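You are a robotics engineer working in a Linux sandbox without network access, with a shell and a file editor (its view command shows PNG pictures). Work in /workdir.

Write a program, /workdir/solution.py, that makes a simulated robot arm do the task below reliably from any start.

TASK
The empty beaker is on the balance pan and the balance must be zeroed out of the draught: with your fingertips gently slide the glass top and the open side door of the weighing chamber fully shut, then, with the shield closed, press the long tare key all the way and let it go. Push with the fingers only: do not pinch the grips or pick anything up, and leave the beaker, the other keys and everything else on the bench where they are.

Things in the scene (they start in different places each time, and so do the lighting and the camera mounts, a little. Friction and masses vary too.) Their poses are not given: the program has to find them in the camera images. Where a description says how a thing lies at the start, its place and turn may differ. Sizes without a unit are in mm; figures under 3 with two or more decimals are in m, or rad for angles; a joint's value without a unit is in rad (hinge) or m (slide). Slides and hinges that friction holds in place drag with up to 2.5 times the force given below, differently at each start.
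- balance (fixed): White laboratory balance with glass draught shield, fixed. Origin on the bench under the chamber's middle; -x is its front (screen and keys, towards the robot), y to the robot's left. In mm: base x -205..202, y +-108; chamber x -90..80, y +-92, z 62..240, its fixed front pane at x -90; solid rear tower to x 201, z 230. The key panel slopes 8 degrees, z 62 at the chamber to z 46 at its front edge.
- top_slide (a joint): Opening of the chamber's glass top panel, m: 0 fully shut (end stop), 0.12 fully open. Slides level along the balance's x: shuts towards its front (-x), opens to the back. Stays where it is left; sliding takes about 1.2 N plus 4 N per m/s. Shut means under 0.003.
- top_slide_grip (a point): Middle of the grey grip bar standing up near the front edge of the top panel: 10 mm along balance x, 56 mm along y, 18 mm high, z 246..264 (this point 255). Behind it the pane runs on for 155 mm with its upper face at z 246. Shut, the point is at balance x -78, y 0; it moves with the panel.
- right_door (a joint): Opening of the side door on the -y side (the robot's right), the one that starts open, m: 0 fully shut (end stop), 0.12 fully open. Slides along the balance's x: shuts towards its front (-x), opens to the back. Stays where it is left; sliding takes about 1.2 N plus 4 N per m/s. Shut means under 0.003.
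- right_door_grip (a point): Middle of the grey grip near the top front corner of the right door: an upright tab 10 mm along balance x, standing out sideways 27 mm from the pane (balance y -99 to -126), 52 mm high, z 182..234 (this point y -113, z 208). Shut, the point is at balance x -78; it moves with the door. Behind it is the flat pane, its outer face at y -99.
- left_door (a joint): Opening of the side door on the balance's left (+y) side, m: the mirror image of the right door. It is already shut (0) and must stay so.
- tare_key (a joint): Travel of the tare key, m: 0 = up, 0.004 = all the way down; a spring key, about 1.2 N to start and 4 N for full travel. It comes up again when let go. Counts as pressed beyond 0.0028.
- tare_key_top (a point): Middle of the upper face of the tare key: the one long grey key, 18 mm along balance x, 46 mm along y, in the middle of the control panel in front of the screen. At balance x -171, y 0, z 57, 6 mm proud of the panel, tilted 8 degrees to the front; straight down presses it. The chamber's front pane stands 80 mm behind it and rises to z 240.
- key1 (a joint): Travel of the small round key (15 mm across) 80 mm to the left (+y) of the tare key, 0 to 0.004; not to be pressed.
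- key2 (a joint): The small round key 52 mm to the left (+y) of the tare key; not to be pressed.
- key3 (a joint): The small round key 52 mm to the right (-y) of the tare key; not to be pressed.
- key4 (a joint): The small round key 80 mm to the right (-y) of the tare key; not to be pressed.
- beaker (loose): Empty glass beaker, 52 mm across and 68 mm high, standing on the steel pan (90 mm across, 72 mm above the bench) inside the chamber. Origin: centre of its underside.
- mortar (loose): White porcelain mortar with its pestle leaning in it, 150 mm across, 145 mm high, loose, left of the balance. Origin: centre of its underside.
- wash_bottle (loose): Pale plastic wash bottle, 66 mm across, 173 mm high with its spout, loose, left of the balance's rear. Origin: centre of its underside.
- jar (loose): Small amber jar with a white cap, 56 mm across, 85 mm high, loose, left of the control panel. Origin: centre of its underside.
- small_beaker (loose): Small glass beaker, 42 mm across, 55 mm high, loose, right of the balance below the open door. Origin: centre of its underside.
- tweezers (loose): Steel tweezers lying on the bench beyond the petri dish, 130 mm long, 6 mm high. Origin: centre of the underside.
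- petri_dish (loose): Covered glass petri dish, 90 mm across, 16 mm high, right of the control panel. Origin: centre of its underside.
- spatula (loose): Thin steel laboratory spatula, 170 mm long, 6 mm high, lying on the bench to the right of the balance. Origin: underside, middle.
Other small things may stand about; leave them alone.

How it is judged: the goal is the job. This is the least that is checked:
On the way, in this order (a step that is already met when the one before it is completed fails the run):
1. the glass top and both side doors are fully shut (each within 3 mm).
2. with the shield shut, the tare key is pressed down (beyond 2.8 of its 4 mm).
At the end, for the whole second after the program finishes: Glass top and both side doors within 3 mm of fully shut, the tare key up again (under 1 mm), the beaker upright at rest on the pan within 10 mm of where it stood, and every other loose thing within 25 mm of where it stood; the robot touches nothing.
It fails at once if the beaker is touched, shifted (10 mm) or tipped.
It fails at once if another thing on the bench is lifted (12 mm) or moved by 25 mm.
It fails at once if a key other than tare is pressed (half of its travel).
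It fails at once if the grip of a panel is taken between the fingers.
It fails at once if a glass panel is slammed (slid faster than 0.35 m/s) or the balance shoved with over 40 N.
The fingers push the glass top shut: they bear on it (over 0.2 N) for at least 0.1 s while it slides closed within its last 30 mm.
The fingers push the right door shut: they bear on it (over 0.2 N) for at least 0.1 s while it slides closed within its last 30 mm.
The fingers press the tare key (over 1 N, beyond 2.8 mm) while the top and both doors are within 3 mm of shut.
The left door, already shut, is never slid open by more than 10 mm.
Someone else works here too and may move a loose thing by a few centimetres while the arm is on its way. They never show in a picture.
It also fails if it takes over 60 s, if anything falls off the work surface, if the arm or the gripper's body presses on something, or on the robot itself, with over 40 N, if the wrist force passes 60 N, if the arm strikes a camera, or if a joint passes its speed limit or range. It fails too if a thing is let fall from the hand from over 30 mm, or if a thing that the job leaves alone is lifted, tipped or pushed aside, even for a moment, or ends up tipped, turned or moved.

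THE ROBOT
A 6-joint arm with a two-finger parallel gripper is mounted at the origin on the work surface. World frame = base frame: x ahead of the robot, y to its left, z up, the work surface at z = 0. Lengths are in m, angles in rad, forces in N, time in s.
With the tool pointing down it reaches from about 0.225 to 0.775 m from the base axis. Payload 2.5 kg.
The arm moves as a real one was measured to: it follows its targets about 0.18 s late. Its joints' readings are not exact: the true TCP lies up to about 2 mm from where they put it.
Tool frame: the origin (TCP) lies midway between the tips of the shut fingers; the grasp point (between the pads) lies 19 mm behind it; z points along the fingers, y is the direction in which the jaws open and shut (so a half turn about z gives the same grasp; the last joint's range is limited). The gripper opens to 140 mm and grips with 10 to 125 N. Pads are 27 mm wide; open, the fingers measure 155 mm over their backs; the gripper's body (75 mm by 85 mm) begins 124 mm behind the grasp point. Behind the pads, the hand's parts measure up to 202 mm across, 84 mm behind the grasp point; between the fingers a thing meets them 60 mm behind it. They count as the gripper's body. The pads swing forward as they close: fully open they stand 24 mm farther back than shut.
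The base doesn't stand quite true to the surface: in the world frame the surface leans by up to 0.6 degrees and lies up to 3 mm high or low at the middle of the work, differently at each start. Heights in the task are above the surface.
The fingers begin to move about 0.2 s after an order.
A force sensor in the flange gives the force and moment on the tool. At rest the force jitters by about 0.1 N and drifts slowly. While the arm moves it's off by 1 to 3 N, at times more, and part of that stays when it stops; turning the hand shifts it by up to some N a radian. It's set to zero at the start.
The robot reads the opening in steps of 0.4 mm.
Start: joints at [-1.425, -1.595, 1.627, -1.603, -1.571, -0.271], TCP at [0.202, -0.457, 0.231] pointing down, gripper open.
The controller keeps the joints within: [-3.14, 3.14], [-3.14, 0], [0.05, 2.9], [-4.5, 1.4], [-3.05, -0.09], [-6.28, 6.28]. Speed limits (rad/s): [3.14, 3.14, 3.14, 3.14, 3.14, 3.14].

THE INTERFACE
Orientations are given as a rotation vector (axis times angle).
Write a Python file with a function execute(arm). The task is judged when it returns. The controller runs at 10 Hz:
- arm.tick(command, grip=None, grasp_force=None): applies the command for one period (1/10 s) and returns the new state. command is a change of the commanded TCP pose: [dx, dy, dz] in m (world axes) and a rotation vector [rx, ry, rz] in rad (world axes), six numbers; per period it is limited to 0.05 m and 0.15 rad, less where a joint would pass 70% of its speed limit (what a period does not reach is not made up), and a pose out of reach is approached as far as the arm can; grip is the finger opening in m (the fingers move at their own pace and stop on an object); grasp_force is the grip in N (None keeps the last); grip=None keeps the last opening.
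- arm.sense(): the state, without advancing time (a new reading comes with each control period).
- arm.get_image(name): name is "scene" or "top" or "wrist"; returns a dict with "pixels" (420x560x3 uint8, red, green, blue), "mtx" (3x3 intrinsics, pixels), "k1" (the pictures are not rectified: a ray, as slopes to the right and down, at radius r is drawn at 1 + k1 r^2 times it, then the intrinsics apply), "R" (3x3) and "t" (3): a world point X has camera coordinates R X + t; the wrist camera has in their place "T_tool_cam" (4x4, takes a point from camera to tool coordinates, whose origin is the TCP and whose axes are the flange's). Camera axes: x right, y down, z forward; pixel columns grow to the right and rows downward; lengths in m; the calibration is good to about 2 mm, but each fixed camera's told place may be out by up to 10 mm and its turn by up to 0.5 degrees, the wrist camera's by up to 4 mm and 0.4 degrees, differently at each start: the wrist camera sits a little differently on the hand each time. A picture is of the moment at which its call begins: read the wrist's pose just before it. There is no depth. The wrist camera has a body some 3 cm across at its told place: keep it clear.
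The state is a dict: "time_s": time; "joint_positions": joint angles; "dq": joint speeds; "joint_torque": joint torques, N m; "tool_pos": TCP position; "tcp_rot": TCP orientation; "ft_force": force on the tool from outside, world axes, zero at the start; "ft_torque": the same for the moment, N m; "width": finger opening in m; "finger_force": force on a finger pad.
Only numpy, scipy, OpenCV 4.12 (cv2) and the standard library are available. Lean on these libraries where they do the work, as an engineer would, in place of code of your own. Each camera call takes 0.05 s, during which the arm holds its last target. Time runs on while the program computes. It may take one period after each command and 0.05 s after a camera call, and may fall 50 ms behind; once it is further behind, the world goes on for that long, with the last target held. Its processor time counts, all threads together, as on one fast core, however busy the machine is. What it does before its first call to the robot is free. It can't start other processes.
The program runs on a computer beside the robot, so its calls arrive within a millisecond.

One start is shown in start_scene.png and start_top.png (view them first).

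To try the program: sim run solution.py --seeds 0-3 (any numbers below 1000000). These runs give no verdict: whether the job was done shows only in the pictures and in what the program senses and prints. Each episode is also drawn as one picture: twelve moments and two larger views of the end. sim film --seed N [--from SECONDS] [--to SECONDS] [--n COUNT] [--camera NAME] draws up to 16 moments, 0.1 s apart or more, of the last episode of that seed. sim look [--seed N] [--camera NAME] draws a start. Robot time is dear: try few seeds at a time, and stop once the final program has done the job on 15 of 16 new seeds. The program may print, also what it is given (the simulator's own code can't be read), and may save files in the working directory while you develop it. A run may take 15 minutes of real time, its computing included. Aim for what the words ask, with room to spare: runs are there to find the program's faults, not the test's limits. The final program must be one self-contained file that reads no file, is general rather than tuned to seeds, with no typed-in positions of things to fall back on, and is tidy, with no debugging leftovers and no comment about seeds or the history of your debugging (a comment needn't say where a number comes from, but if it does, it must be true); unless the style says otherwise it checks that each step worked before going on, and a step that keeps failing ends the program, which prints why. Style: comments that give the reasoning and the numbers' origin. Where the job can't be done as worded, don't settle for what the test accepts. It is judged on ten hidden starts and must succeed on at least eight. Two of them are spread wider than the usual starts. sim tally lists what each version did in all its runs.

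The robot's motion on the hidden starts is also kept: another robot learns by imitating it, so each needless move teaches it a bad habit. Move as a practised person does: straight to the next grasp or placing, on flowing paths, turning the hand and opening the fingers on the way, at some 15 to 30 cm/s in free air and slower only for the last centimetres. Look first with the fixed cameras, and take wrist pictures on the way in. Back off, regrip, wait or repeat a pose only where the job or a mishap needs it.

View /workdir/start_scene.png

View /workdir/start_top.png

```bash
cd /workdir; ls -la; sim --help; sim run --help; sim look --help; sim film --help; nproc; python3 -c "import matplotlib, PIL"
```

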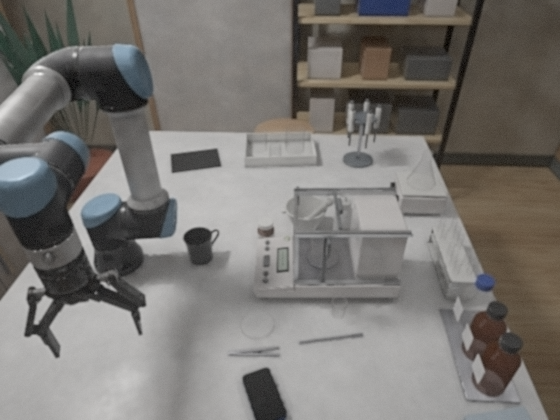

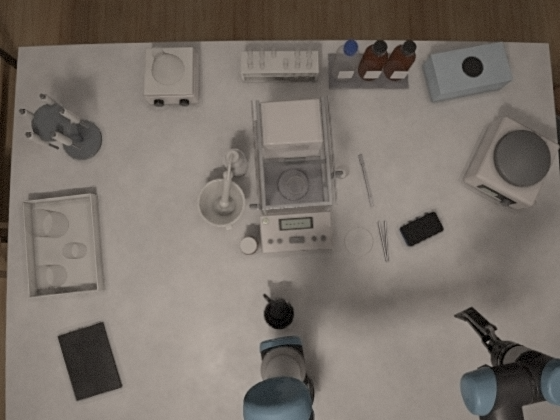

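```text
total 608
drwxr-xr-x  3 agent agent   4096 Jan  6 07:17 .
drwxr-xr-x 23 root  root    4096 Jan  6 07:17 ..
drwxr-xr-x  2 agent agent   4096 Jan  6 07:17 pics
-rw-r--r--  1 agent agent 306643 Jan  1  1970 start_scene.png
-rw-r--r--  1 agent agent 300289 Jan  1  1970 start_top.png
usage: sim [-h] {run,look,film,tally} ...

positional arguments:
  {run,look,film,tally}

options:
  -h, --help            show this help message and exit
usage: sim run [-h] [--seeds SEEDS] [--film] program

positional arguments:
  program

options:
  -h, --help     show this help message and exit
  --seeds SEEDS
  --film
usage: sim look [-h] [--seed SEED] [--camera CAMERA]

options:
  -h, --help       show this help message and exit
  --seed SEED
  --camera CAMERA
usage: sim film [-h] [--seed SEED] [--from START] [--to STOP] [--n N]
                [--camera CAMERA]

options:
  -h, --help       show this help message and exit
  --seed SEED
  --from START
  --to STOP
  --n N
  --camera CAMERA
4
Traceback (most recent call last):
  File "<string>", line 1, in <module>
    import matplotlib, PIL
ModuleNotFoundError: No module named 'matplotlib'
```

```bash
cd /workdir; mkdir -p dev data; cat > dev/cap.py <<'E'
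import numpy as np, pickle, time, os
def execute(arm):
    s=arm.sense()
    d={n:arm.get_image(n) for n in ("scene","top","wrist")}
    d['s']=s
    k=len(os.listdir('/workdir/data'))
    pickle.dump(d,open(f'/workdir/data/c{k:02d}.pkl','wb'))
    np.set_printoptions(precision=4,suppress=True)
    if k==0:
      print(s)
      for n in ("scene","top","wrist"): print(n,{a:b for a,b in d[n].items() if a!='pixels'})
E
sim run dev/cap.py --seeds 0-0; ls data pics; sim look --seed 1; sim tally
```

```text
seed 0: ran (1.45 s)
  peaks (forces smoothed over 0.04 s; joint_speed as a share of its limit): {'wrist_N': 0.02, 'joint_speed': 0.0}
  printed:
    {'time_s': 0.0, 'joint_positions': array([-1.4253, -1.5945,  1.6272, -1.6035, -1.5708, -0.2713]), 'dq': array([ 0.0005, -0.0002, -0.    , -0.0006,  0.0001,  0.0002]), 'joint_torque': array([ -0.0722, -22.2318, -23.7154,  -2.686 ,  -0.0061,   0.0139]), 'tool_pos': array([ 0.2024, -0.4572,  0.2312]), 'tcp_rot': array([ 2.633 , -1.7138, -0.    ]), 'ft_force': array([0., 0., 0.]), 'ft_torque': array([-0.    , -0.0006,  0.0004]), 'finger_force': 0.0, 'width': 0.140184}
    scene {'mtx': array([[406.5882,   0.    , 279.7917],
           [  0.    , 406.5882, 218.5514],
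           [  0.    ,   0.    ,   1.    ]]), 'k1': -0.019183923411058793, 'R': array([[ 0.999 ,  0.0447, -0.0033],
           [ 0.0258, -0.6336, -0.7733],
           [-0.0367,  0.7724, -0.6341]]), 't': array([-0.5257,  0.1298,  1.2964])}
    top {'mtx': array([[422.5402,   0.    , 281.9133],
           [  0.    , 422.5402, 215.2271],
           [  0.    ,   0.    ,   1.    ]]), 'k1': -0.0625314518075863, 'R': array([[-0.0102, -0.9999, -0.0038],
           [-0.9968,  0.0105, -0.0795],
           [ 0.0795,  0.0029, -0.9968]]), 't': array([0.0193, 0.5511, 1.2645])}
    wrist {'mtx': array([[308.4459,   0.    , 274.9297],
           [  0.    , 308.4459, 210.8201],
           [  0.    ,   0.    ,   1.    ]]), 'k1': -0.022029219958698998, 'T_tool_cam': array([[ 0.0005, -0.9782, -0.2075,  0.069 ],
           [ 1.    ,  0.0007, -0.0005,  0.0047],
           [ 0.0006, -0.2075,  0.9782, -0.2234],
           [ 0.    ,  0.    ,  0.    ,  1.    ]])}
1 run
data:
c00.pkl

pics:
picture: /workdir/pics/look_1.png
version 1, dev/cap.py: 1 runs, on seeds 0; peak wrist force 0 N, highest fall 0 mm, largest shift of a thing to be left alone 0 mm
The program as it stands hasn't run.
```

```bash
cd /workdir; sim run dev/cap.py --seeds 1-7 | grep seed; ls data pics; cat > dev/mont.py <<'E'
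import pickle,cv2,numpy as np,glob
D=[pickle.load(open(f,'rb')) for f in sorted(glob.glob('data/c*.pkl'))]
for n in ('top','scene'):
    im=[d[n]['pixels'][...,::-1] for d in D[:8]]+[D[0]['wrist']['pixels'][...,::-1]]
    cv2.imwrite(f'pics/m_{n}.png',np.vstack([np.hstack(im[i:i+3]) for i in (0,3,6)]))
for d in D:
    for n in ('top','scene'): print(n,np.round(-d[n]['R'].T@d[n]['t'],3),round(d[n]['mtx'][0,0]),end=' ')
    print(np.round(d['wrist']['T_tool_cam'][:3,3],4),d['s']['tool_pos'].round(3))
E
python3 dev/mont.py
```

View /workdir/pics/m_top.png

View /workdir/pics/m_scene.png

View /workdir/pics/look_1.png

```text
seed 1: ran (1.45 s)
seed 2: ran (1.45 s)
seed 3: ran (1.45 s)
seed 4: ran (1.45 s)
seed 5: ran (1.45 s)
seed 6: ran (1.45 s)
seed 7: ran (1.45 s)
data:
c00.pkl
c01.pkl
c02.pkl
c03.pkl
c04.pkl
c05.pkl
c06.pkl
c07.pkl

pics:
look_1.png
top [0.449 0.01  1.304] 423 scene [ 0.569 -0.896  0.921] 407 [ 0.069   0.0047 -0.2234] [ 0.202 -0.457  0.231]
top [0.437 0.03  1.32 ] 423 scene [ 0.581 -0.91   0.881] 407 [ 0.069   0.0047 -0.2234] [ 0.202 -0.457  0.231]
top [0.441 0.024 1.326] 423 scene [ 0.579 -0.898  0.902] 407 [ 0.069   0.0047 -0.2234] [ 0.202 -0.457  0.231]
top [0.439 0.035 1.329] 423 scene [ 0.586 -0.887  0.898] 407 [ 0.069   0.0047 -0.2234] [ 0.202 -0.457  0.231]
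top [0.436 0.018 1.325] 423 scene [ 0.59  -0.87   0.914] 407 [ 0.069   0.0047 -0.2234] [ 0.202 -0.457  0.231]
top [0.439 0.028 1.309] 423 scene [ 0.578 -0.908  0.898] 407 [ 0.069   0.0047 -0.2234] [ 0.202 -0.457  0.231]
top [0.416 0.007 1.305] 423 scene [ 0.558 -0.911  0.876] 407 [ 0.069   0.0047 -0.2234] [ 0.202 -0.457  0.231]
top [0.473 0.012 1.318] 423 scene [ 0.578 -0.894  0.916] 407 [ 0.069   0.0047 -0.2234] [ 0.202 -0.457  0.231]
```

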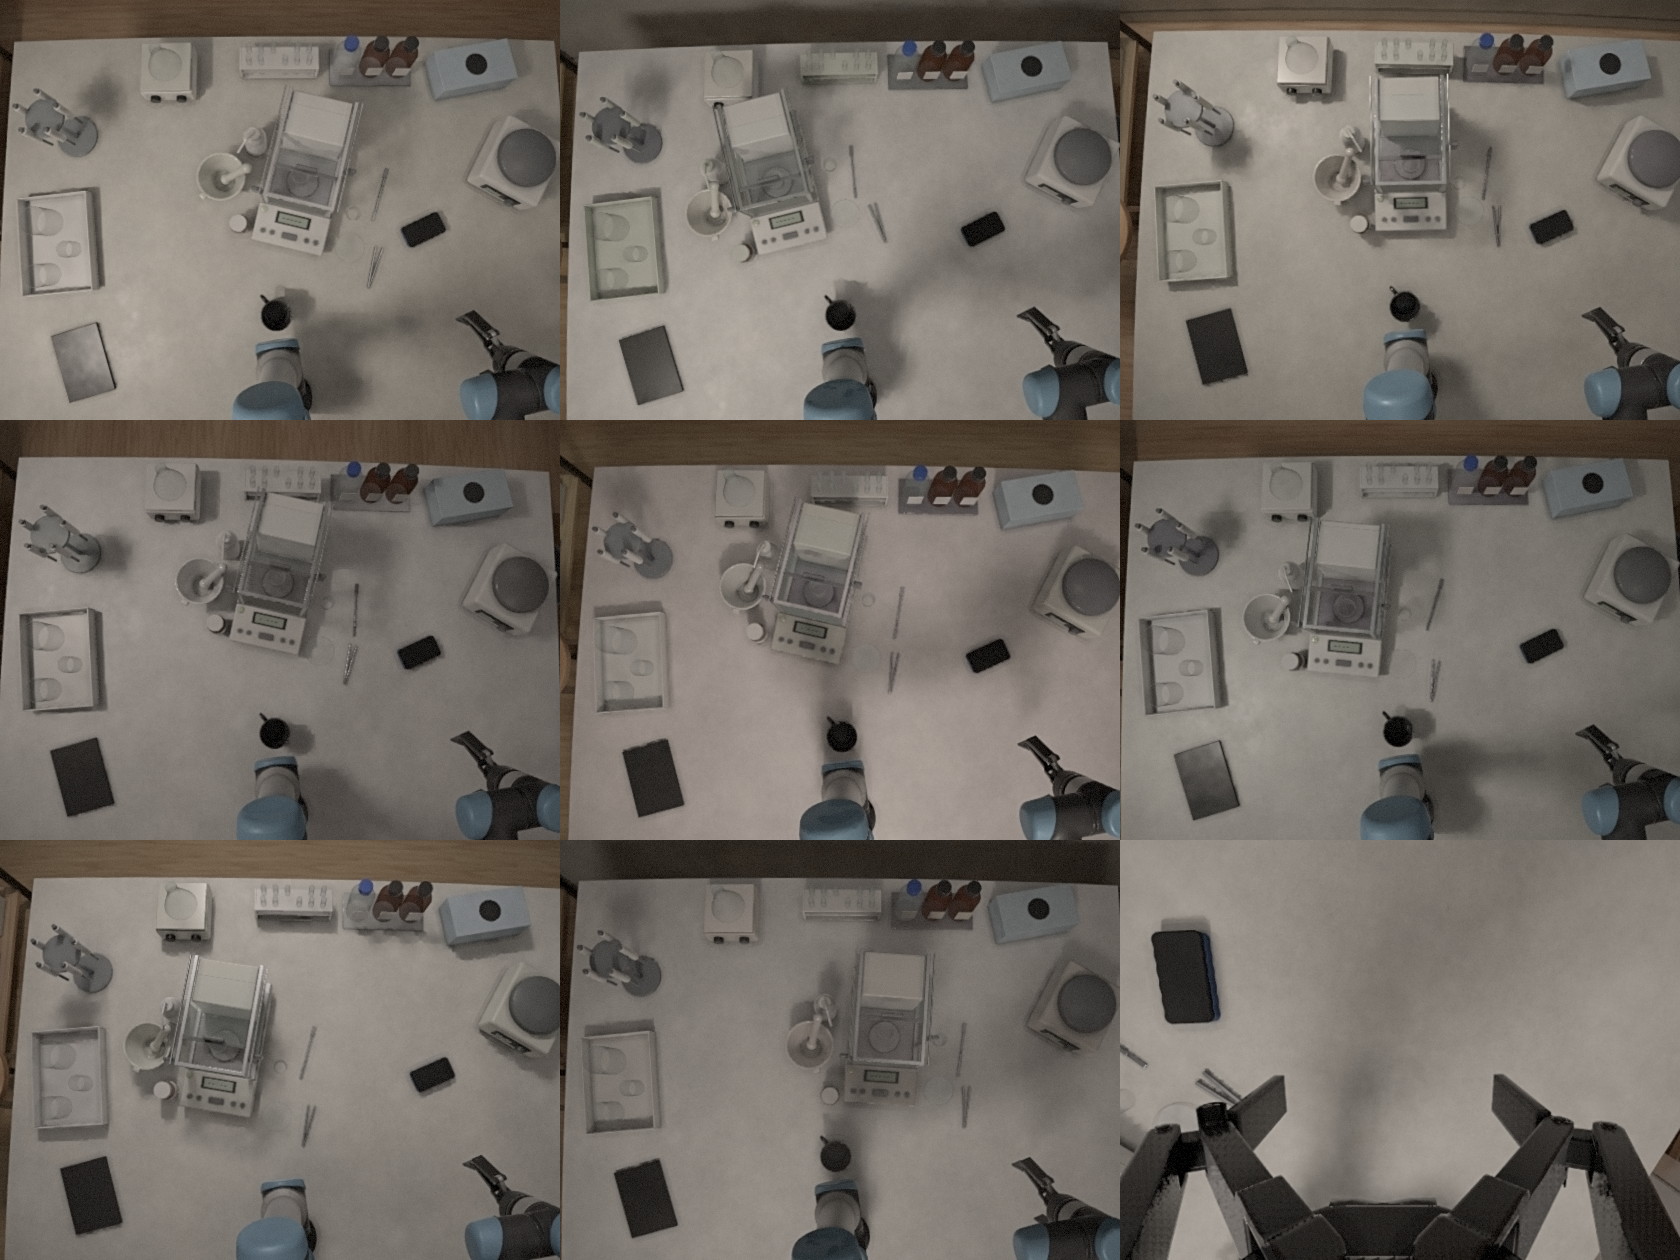

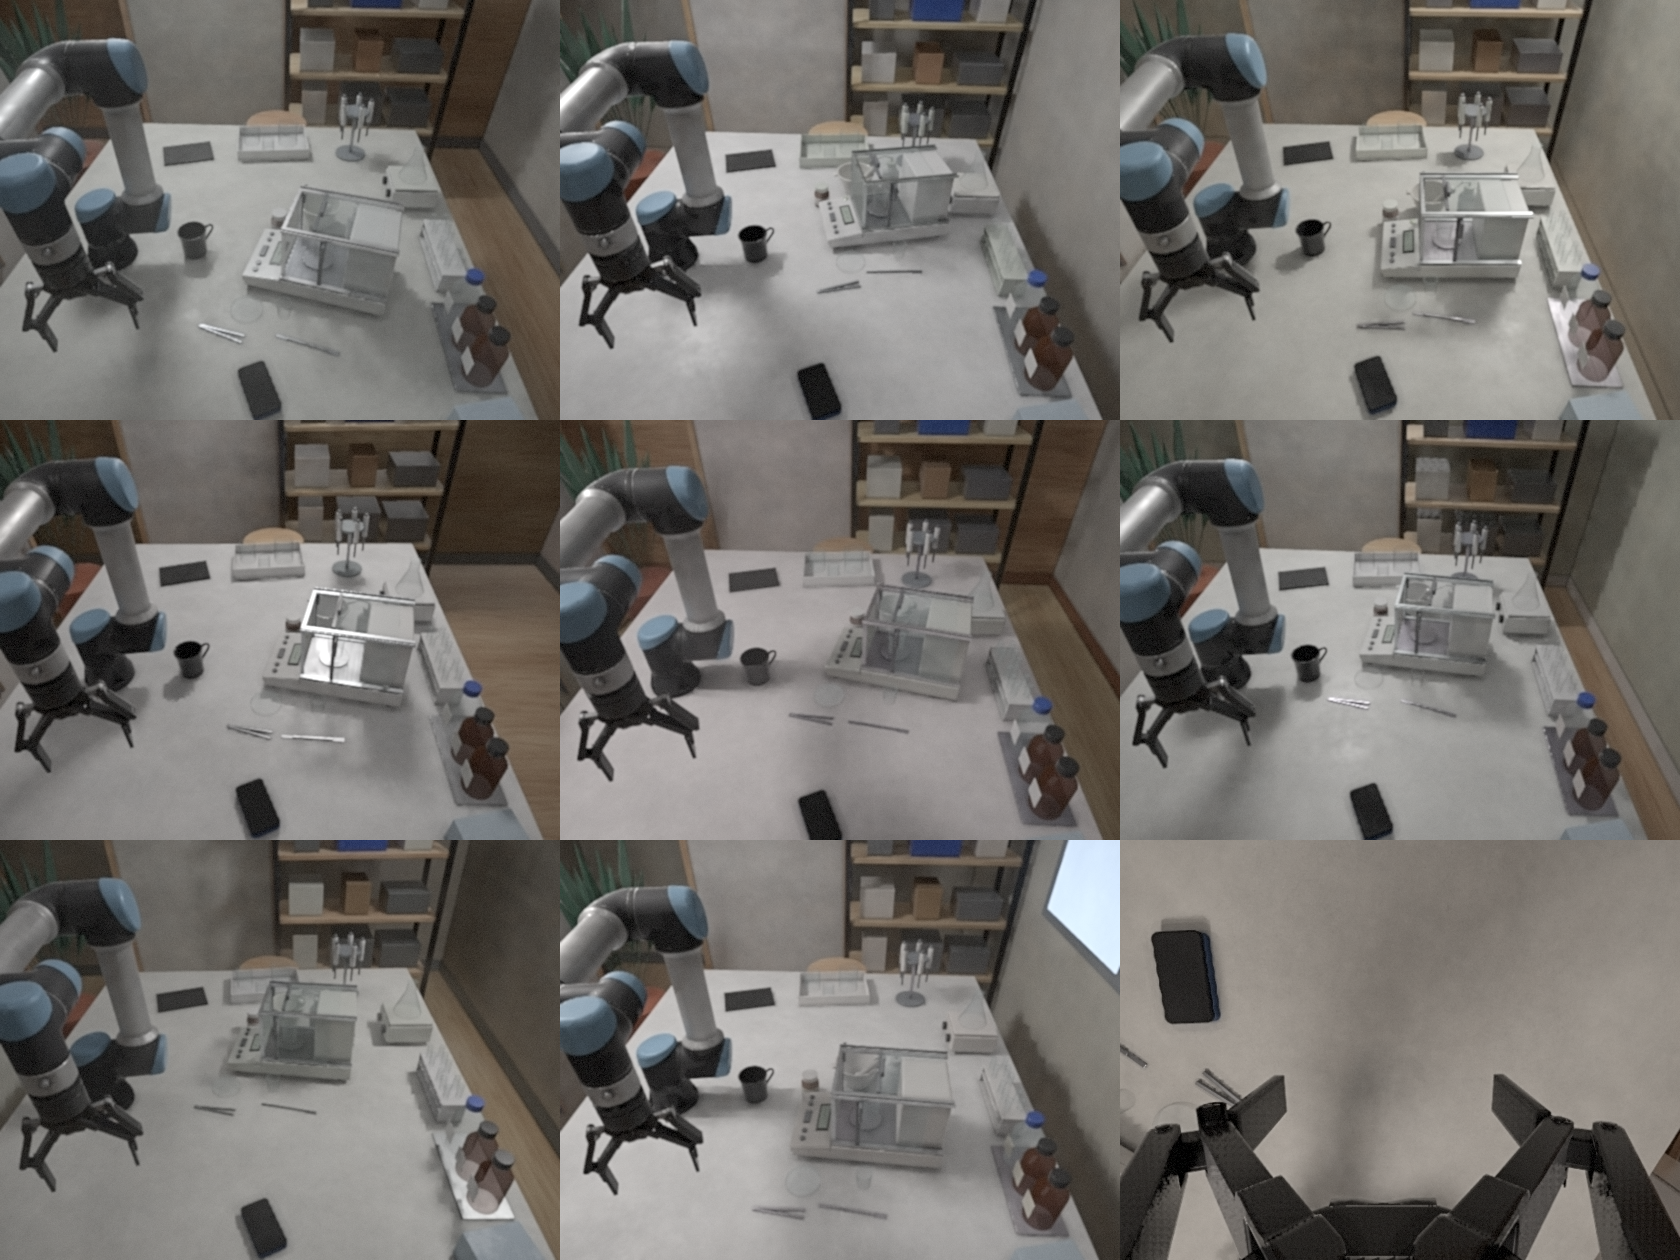

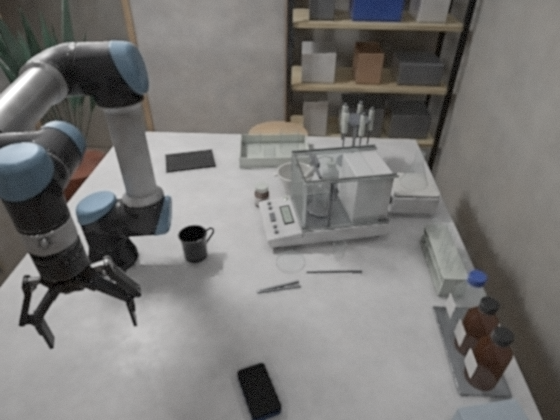

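```bash
cd /workdir; cat > dev/rect.py <<'E'
import pickle,cv2,numpy as np,glob
def proj(c,X):
    P=X@c['R'].T+c['t']; u=P[...,:2]/P[...,2:]; u=u*(1+c['k1']*(u**2).sum(-1,keepdims=True))
    return u@c['mtx'][:2,:2].T+c['mtx'][:2,2]
D=[pickle.load(open(f,'rb')) for f in sorted(glob.glob('data/c*.pkl'))]
ims=[]
for d in D[:8]:
    x,y=np.meshgrid(0.85-np.arange(560)*.001,0.3-np.arange(480)*.001,indexing='ij')
    uv=proj(d['top'],np.stack([x,y,x*0+.055],-1)).astype('f4')
    im=cv2.remap(d['top']['pixels'][...,::-1],uv[...,0],uv[...,1],cv2.INTER_CUBIC)
    ims.append(cv2.normalize(im,None,0,255,cv2.NORM_MINMAX))
cv2.imwrite('pics/a.png',np.vstack([np.hstack(ims[:4]),np.hstack(ims[4:])]))
cv2.imwrite('pics/b.png',np.hstack([cv2.resize(D[i]['scene']['pixels'][130:330,220:420,::-1],None,fx=4,fy=4,interpolation=cv2.INTER_CUBIC) for i in (2,7)]))
E
python3 dev/rect.py
```

View /workdir/pics/a.png

View /workdir/pics/b.png

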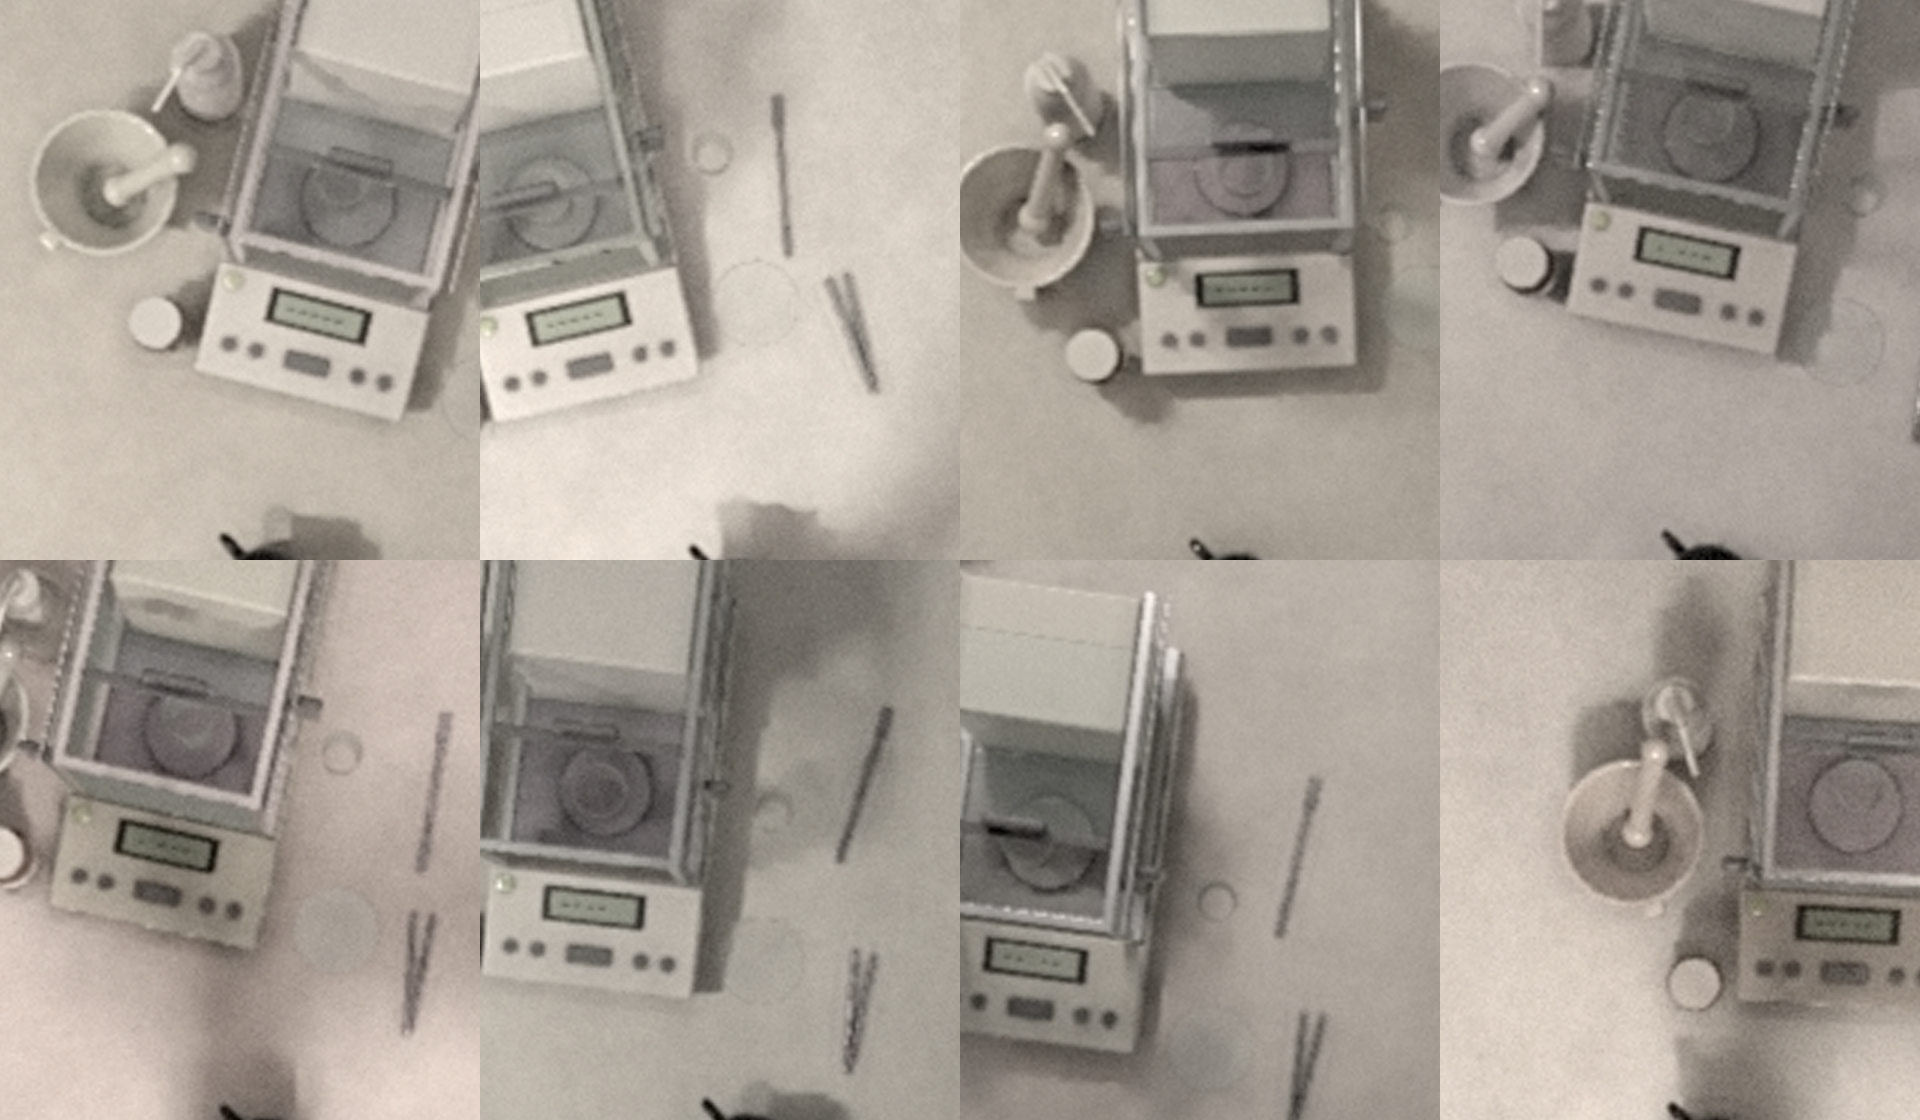

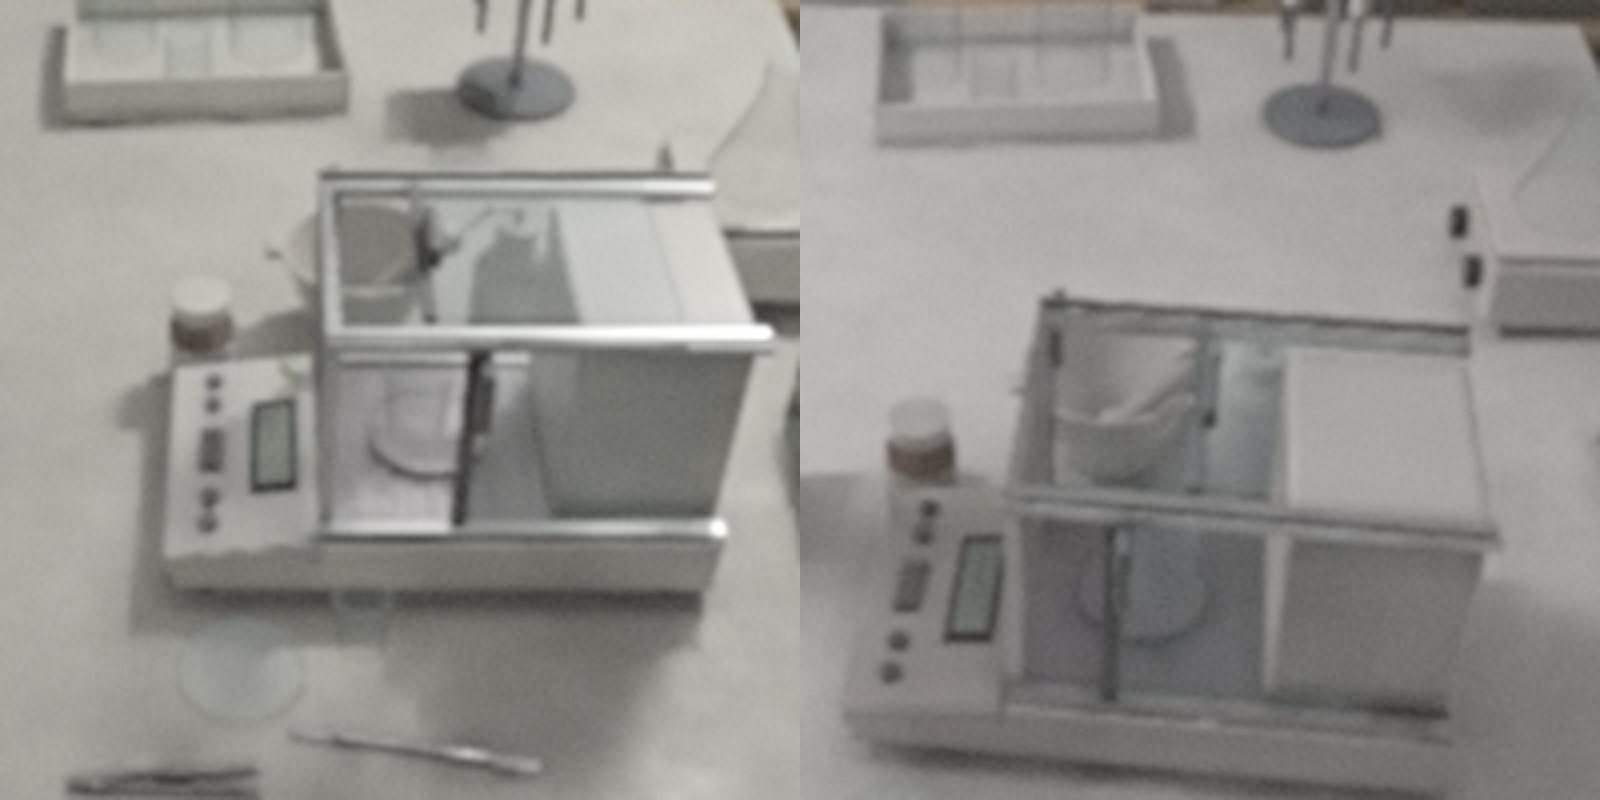

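```bash
cd /workdir; cat > dev/base.py <<'E'
import numpy as np, cv2
from scipy.spatial.transform import Rotation as Rot
def proj(c,X):
    P=X@c['R'].T+c['t']; u=P[...,:2]/P[...,2:]; u=u*(1+c['k1']*(u**2).sum(-1,keepdims=True))
    return u@c['mtx'][:2,:2].T+c['mtx'][:2,2]
def panel(x,y):
    k=(abs(x+.171)<.009)&(abs(y)<.023)
    for yy in (-.08,-.052,.052,.08): k|=np.hypot(x+.171,y-yy)<.0075
    b=(abs(x+.123)<.018)&(abs(y)<.05); l=(abs(x+.123)<.013)&(abs(y)<.044)
    return 1-.5*k-.8*b+.6*l
def coarse(c):
    s=.002
    x,y=np.meshgrid(np.arange(.2,.8,s),np.arange(-.5,.5,s),indexing='ij')
    uv=proj(c,np.stack([x,y,x*0+.056],-1)).astype('f4')
    g=cv2.remap(cv2.cvtColor(c['pixels'],cv2.COLOR_RGB2GRAY).astype('f4'),uv[...,0],uv[...,1],cv2.INTER_LINEAR)
    g=g/(cv2.morphologyEx(cv2.GaussianBlur(g,(0,0),1),cv2.MORPH_CLOSE,np.ones((21,21)))+1)
    a,b=np.meshgrid(np.arange(-40,41)*s,np.arange(-55,56)*s,indexing='ij')
    best=[]
    for yaw in np.radians(np.arange(-40,41,2)):
        u=a*np.cos(yaw)+b*np.sin(yaw)-.15; v=-a*np.sin(yaw)+b*np.cos(yaw)
        t=cv2.GaussianBlur(panel(u,v).astype('f4'),(0,0),1.2)
        m=((abs(u+.15)<.048)&(abs(v)<.1)).astype('f4')
        t=(t-t[m>0].mean())*m
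        r=cv2.matchTemplate(g,t,cv2.TM_CCOEFF_NORMED); _,v,_,(j,i)=cv2.minMaxLoc(r)
        best.append((v,x[i+40,0]+.15*np.cos(yaw),y[0,j+55]+.15*np.sin(yaw),yaw))
    return max(best)
E
cat > dev/t.py <<'E'
import sys,pickle,glob,time; sys.path.insert(0,'dev')
from base import *
for f in sorted(glob.glob('data/c*.pkl')):
    t=time.time();print(np.round(coarse(pickle.load(open(f,'rb'))['top']),3),time.time()-t)
E
python3 dev/t.py
cat dev/base.py > dev/fly.py; cat >> dev/fly.py <<'E'
import pickle,os
def execute(arm):
    top=arm.get_image('top'); sc=arm.get_image('scene'); _,x,y,yaw=coarse(top)
    Rb=Rot.from_euler('z',yaw); o=np.array([x,y,0])
    s=arm.sense(); p=s['tool_pos'].copy(); R=Rot.from_rotvec(s['tcp_rot'])
    Rg=Rb*Rot.from_euler('y',-12,degrees=True)*Rot.from_euler('x',np.pi)
    L=[];log=[]
    for q,n in [((-.12,-.25,.33),20),((-.03,-.17,.32),8),((.06,-.125,.30),8),((.06,0,.31),8),((-.171,0,.31),12),((-.171,0,.12),12)]:
        g=o+Rb.apply(q); d=g-p; r=(Rg*R.inv()).as_rotvec()
        w=np.diff(.5-.5*np.cos(np.linspace(0,np.pi,n+1)))
        for k in list(w)+[0]*4:
            s=arm.tick(np.r_[d*k,r*k],grip=0.); p=p+d*k; log.append((p.copy(),s))
        R=Rg
        s=arm.sense(); L.append((s,arm.get_image('wrist')))
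        print(s['time_s'],s['tool_pos']-p,s['width'],s['ft_force'],s['joint_positions'].round(2))
    pickle.dump(dict(top=top,scene=sc,L=L,log=log,pose=(x,y,yaw)),open('data/f%d.pkl'%len([f for f in os.listdir('data') if f[0]=='f']),'wb'))
E
sim run dev/fly.py --seeds 2
python3 -c "
import pickle,cv2,numpy as np
d=pickle.load(open('data/f0.pkl','rb'));im=[c['pixels'][...,::-1] for s,c in d['L']]
cv2.imwrite('pics/a.png',cv2.resize(np.vstack([np.hstack(im[i:i+2]) for i in (0,2,4)]),None,fx=1.6,fy=1.6,interpolation=cv2.INTER_CUBIC))
for p,s in d['log'][:40]: print(round(s['time_s'],2),p.round(4),s['tool_pos'].round(4),s['ft_force'].round(2),round(s['width'],3))
"
```

View /workdir/pics/a.png

```text
[ 0.761  0.654 -0.048 -0.244] 0.1751847267150879
[0.743 0.652 0.23  0.244] 0.14922022819519043
[0.627 0.684 0.017 0.035] 0.15074777603149414
[ 0.743  0.717  0.027 -0.209] 0.15455865859985352
[ 0.822  0.685  0.109 -0.209] 0.14130926132202148
[ 0.741  0.625  0.172 -0.105] 0.1432337760925293
[ 0.701  0.571  0.207 -0.14 ] 0.1433544158935547
[ 0.76   0.608 -0.116 -0.07 ] 0.14899730682373047
seed 2: ran (10.97 s, 0.07 s of it while the program computed)
  peaks (forces smoothed over 0.04 s; joint_speed as a share of its limit): {'wrist_N': 0.95, 'joint_speed': 0.3}
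  printed:
    2.5667 [-1.54560758e-04 -1.11361532e-04 -5.43163326e-05] 0.0 [-0.0074456   0.61900518 -0.28980982] [-0.62 -1.56  1.41 -1.61 -1.49 -0.41]
    3.8167 [-2.65043578e-04 -1.48308385e-04 -8.54104191e-06] 0.0 [-0.6112587   0.86663173  0.74552678] [-0.43 -1.35  1.2  -1.63 -1.53 -0.21]
    5.0667 [-2.46087297e-04 -6.34232044e-05 -5.92481376e-07] 0.0 [-0.41800433  0.79091415  0.02955047] [-0.33 -1.11  0.92 -1.59 -1.55 -0.12]
    6.3167 [-5.48596648e-05 -2.78221403e-04 -3.57780151e-05] 0.0 [ 0.48687646  0.17572506 -0.01171663] [-0.15 -1.04  0.79 -1.53 -1.58  0.06]
    7.9667 [ 2.76840665e-04 -4.97005954e-05  5.18945840e-05] 0.0 [0.24848715 0.72246214 0.23806223] [-0.12 -1.62  1.52 -1.68 -1.59  0.09]
    9.6167 [-1.14900299e-05  3.81786482e-07  2.07514036e-04] 0.0 [-0.57404312  0.69874516  0.63735097] [-0.12 -1.55  1.95 -2.18 -1.59  0.09]
seed 2 drawn, picture: /workdir/pics/film_9_2.png
1 run
0.27 [ 0.2045 -0.4556  0.2318] [ 0.2026 -0.4571  0.2312] [-0.04 -0.3  -0.07] 0.14
0.37 [ 0.2109 -0.4507  0.2336] [ 0.2038 -0.4561  0.2316] [-0.62 -0.7  -0.22] 0.14
0.47 [ 0.2212 -0.4428  0.2366] [ 0.2078 -0.4531  0.2327] [-0.03 -0.65 -0.78] 0.118
0.57 [ 0.2354 -0.432   0.2406] [ 0.2154 -0.4474  0.2348] [-0.59 -0.37 -0.46] 0.093
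0.67 [ 0.2529 -0.4185  0.2457] [ 0.2267 -0.4389  0.2381] [-0.37  0.03 -0.76] 0.068
0.77 [ 0.2735 -0.4027  0.2516] [ 0.2417 -0.4276  0.2423] [-0.49 -1.45 -0.87] 0.043
0.87 [ 0.2966 -0.385   0.2582] [ 0.26   -0.4139  0.2475] [-0.12 -1.24 -0.17] 0.018
0.97 [ 0.3216 -0.3658  0.2653] [ 0.281  -0.3981  0.2535] [-0.67 -0.45  1.31] 0.0
1.07 [ 0.3479 -0.3457  0.2729] [ 0.3044 -0.3805  0.2602] [-0.57 -0.89  0.62] 0.0
1.17 [ 0.3749 -0.325   0.2806] [ 0.3295 -0.3615  0.2674] [-0.7  -0.58  0.42] 0.0
1.27 [ 0.4019 -0.3043  0.2883] [ 0.3556 -0.3416  0.2749] [-1.17 -0.15 -0.46] 0.0
1.37 [ 0.4282 -0.2841  0.2959] [ 0.3823 -0.3213  0.2825] [-0.23 -0.17 -1.25] 0.0
1.47 [ 0.4532 -0.265   0.303 ] [ 0.4087 -0.301   0.2901] [ 0.52  0.6  -1.07] 0.0
1.57 [ 0.4763 -0.2473  0.3096] [ 0.4342 -0.2813  0.2975] [-0.61  1.19  0.26] 0.0
1.67 [ 0.4969 -0.2315  0.3155] [ 0.4583 -0.2626  0.3044] [-0.96  0.94 -0.34] 0.0
1.77 [ 0.5144 -0.218   0.3206] [ 0.4804 -0.2455  0.3108] [ 0.44  0.54 -0.67] 0.0
1.87 [ 0.5286 -0.2072  0.3246] [ 0.4999 -0.2302  0.3164] [0.49 0.39 0.05] 0.0
1.97 [ 0.5389 -0.1992  0.3276] [ 0.5163 -0.2174  0.3211] [0.43 1.64 0.69] 0.0
2.07 [ 0.5452 -0.1944  0.3294] [ 0.5293 -0.2071  0.3248] [ 0.61  0.71 -0.32] 0.0
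2.17 [ 0.5474 -0.1928  0.33  ] [ 0.5384 -0.1999  0.3274] [0.16 0.89 0.47] 0.0
2.27 [ 0.5474 -0.1928  0.33  ] [ 0.5437 -0.1956  0.329 ] [0.22 1.18 0.36] 0.0
2.37 [ 0.5474 -0.1928  0.33  ] [ 0.5461 -0.1938  0.3296] [-0.17  1.1   0.33] 0.0
2.47 [ 0.5474 -0.1928  0.33  ] [ 0.5469 -0.1931  0.3299] [-0.08  0.71 -0.26] 0.0
2.57 [ 0.5474 -0.1928  0.33  ] [ 0.5472 -0.1929  0.3299] [-0.01  0.62 -0.29] 0.0
2.72 [ 0.5514 -0.1905  0.3296] [ 0.5476 -0.1927  0.33  ] [-0.38  0.46 -0.06] 0.0
2.82 [ 0.5627 -0.1841  0.3285] [ 0.55   -0.1913  0.3298] [-1.32  0.01 -0.06] 0.0
2.92 [ 0.5797 -0.1744  0.3269] [ 0.5571 -0.1874  0.3292] [-0.8   0.79 -0.03] 0.0
3.02 [ 0.5997 -0.163   0.325 ] [ 0.5696 -0.1805  0.3282] [-0.81  0.11  0.36] 0.0
3.12 [ 0.6197 -0.1516  0.3231] [ 0.5864 -0.1712  0.3267] [-0.27  1.09  0.29] 0.0
3.22 [ 0.6367 -0.142   0.3215] [ 0.605  -0.1607  0.3249] [-0.13 -0.26 -0.04] 0.0
3.32 [ 0.648  -0.1355  0.3204] [ 0.6228 -0.1505  0.3231] [0.6  0.59 0.5 ] 0.0
3.42 [ 0.652  -0.1332  0.32  ] [ 0.637  -0.1422  0.3215] [ 0.76  1.11 -0.08] 0.0
3.52 [ 0.652  -0.1332  0.32  ] [ 0.6458 -0.1369  0.3205] [1.1  1.29 0.45] 0.0
3.62 [ 0.652  -0.1332  0.32  ] [ 0.6498 -0.1345  0.3201] [0.2  0.67 0.77] 0.0
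3.72 [ 0.652  -0.1332  0.32  ] [ 0.6513 -0.1337  0.32  ] [-0.42  0.5   0.29] 0.0
3.82 [ 0.652  -0.1332  0.32  ] [ 0.6518 -0.1334  0.32  ] [-0.61  0.87  0.75] 0.0
3.97 [ 0.6557 -0.1323  0.3192] [ 0.6522 -0.1332  0.32  ] [-0.79  0.65  0.74] 0.0
4.07 [ 0.6663 -0.1295  0.3171] [ 0.6545 -0.1326  0.3196] [-0.01  0.46  0.45] 0.0
4.17 [ 0.6821 -0.1254  0.3138] [ 0.6611 -0.131   0.3184] [-2.46  0.84  0.54] 0.0
4.27 [ 0.7007 -0.1206  0.31  ] [ 0.6728 -0.1281  0.3162] [ 0.08  0.71 -0.01] 0.0
```

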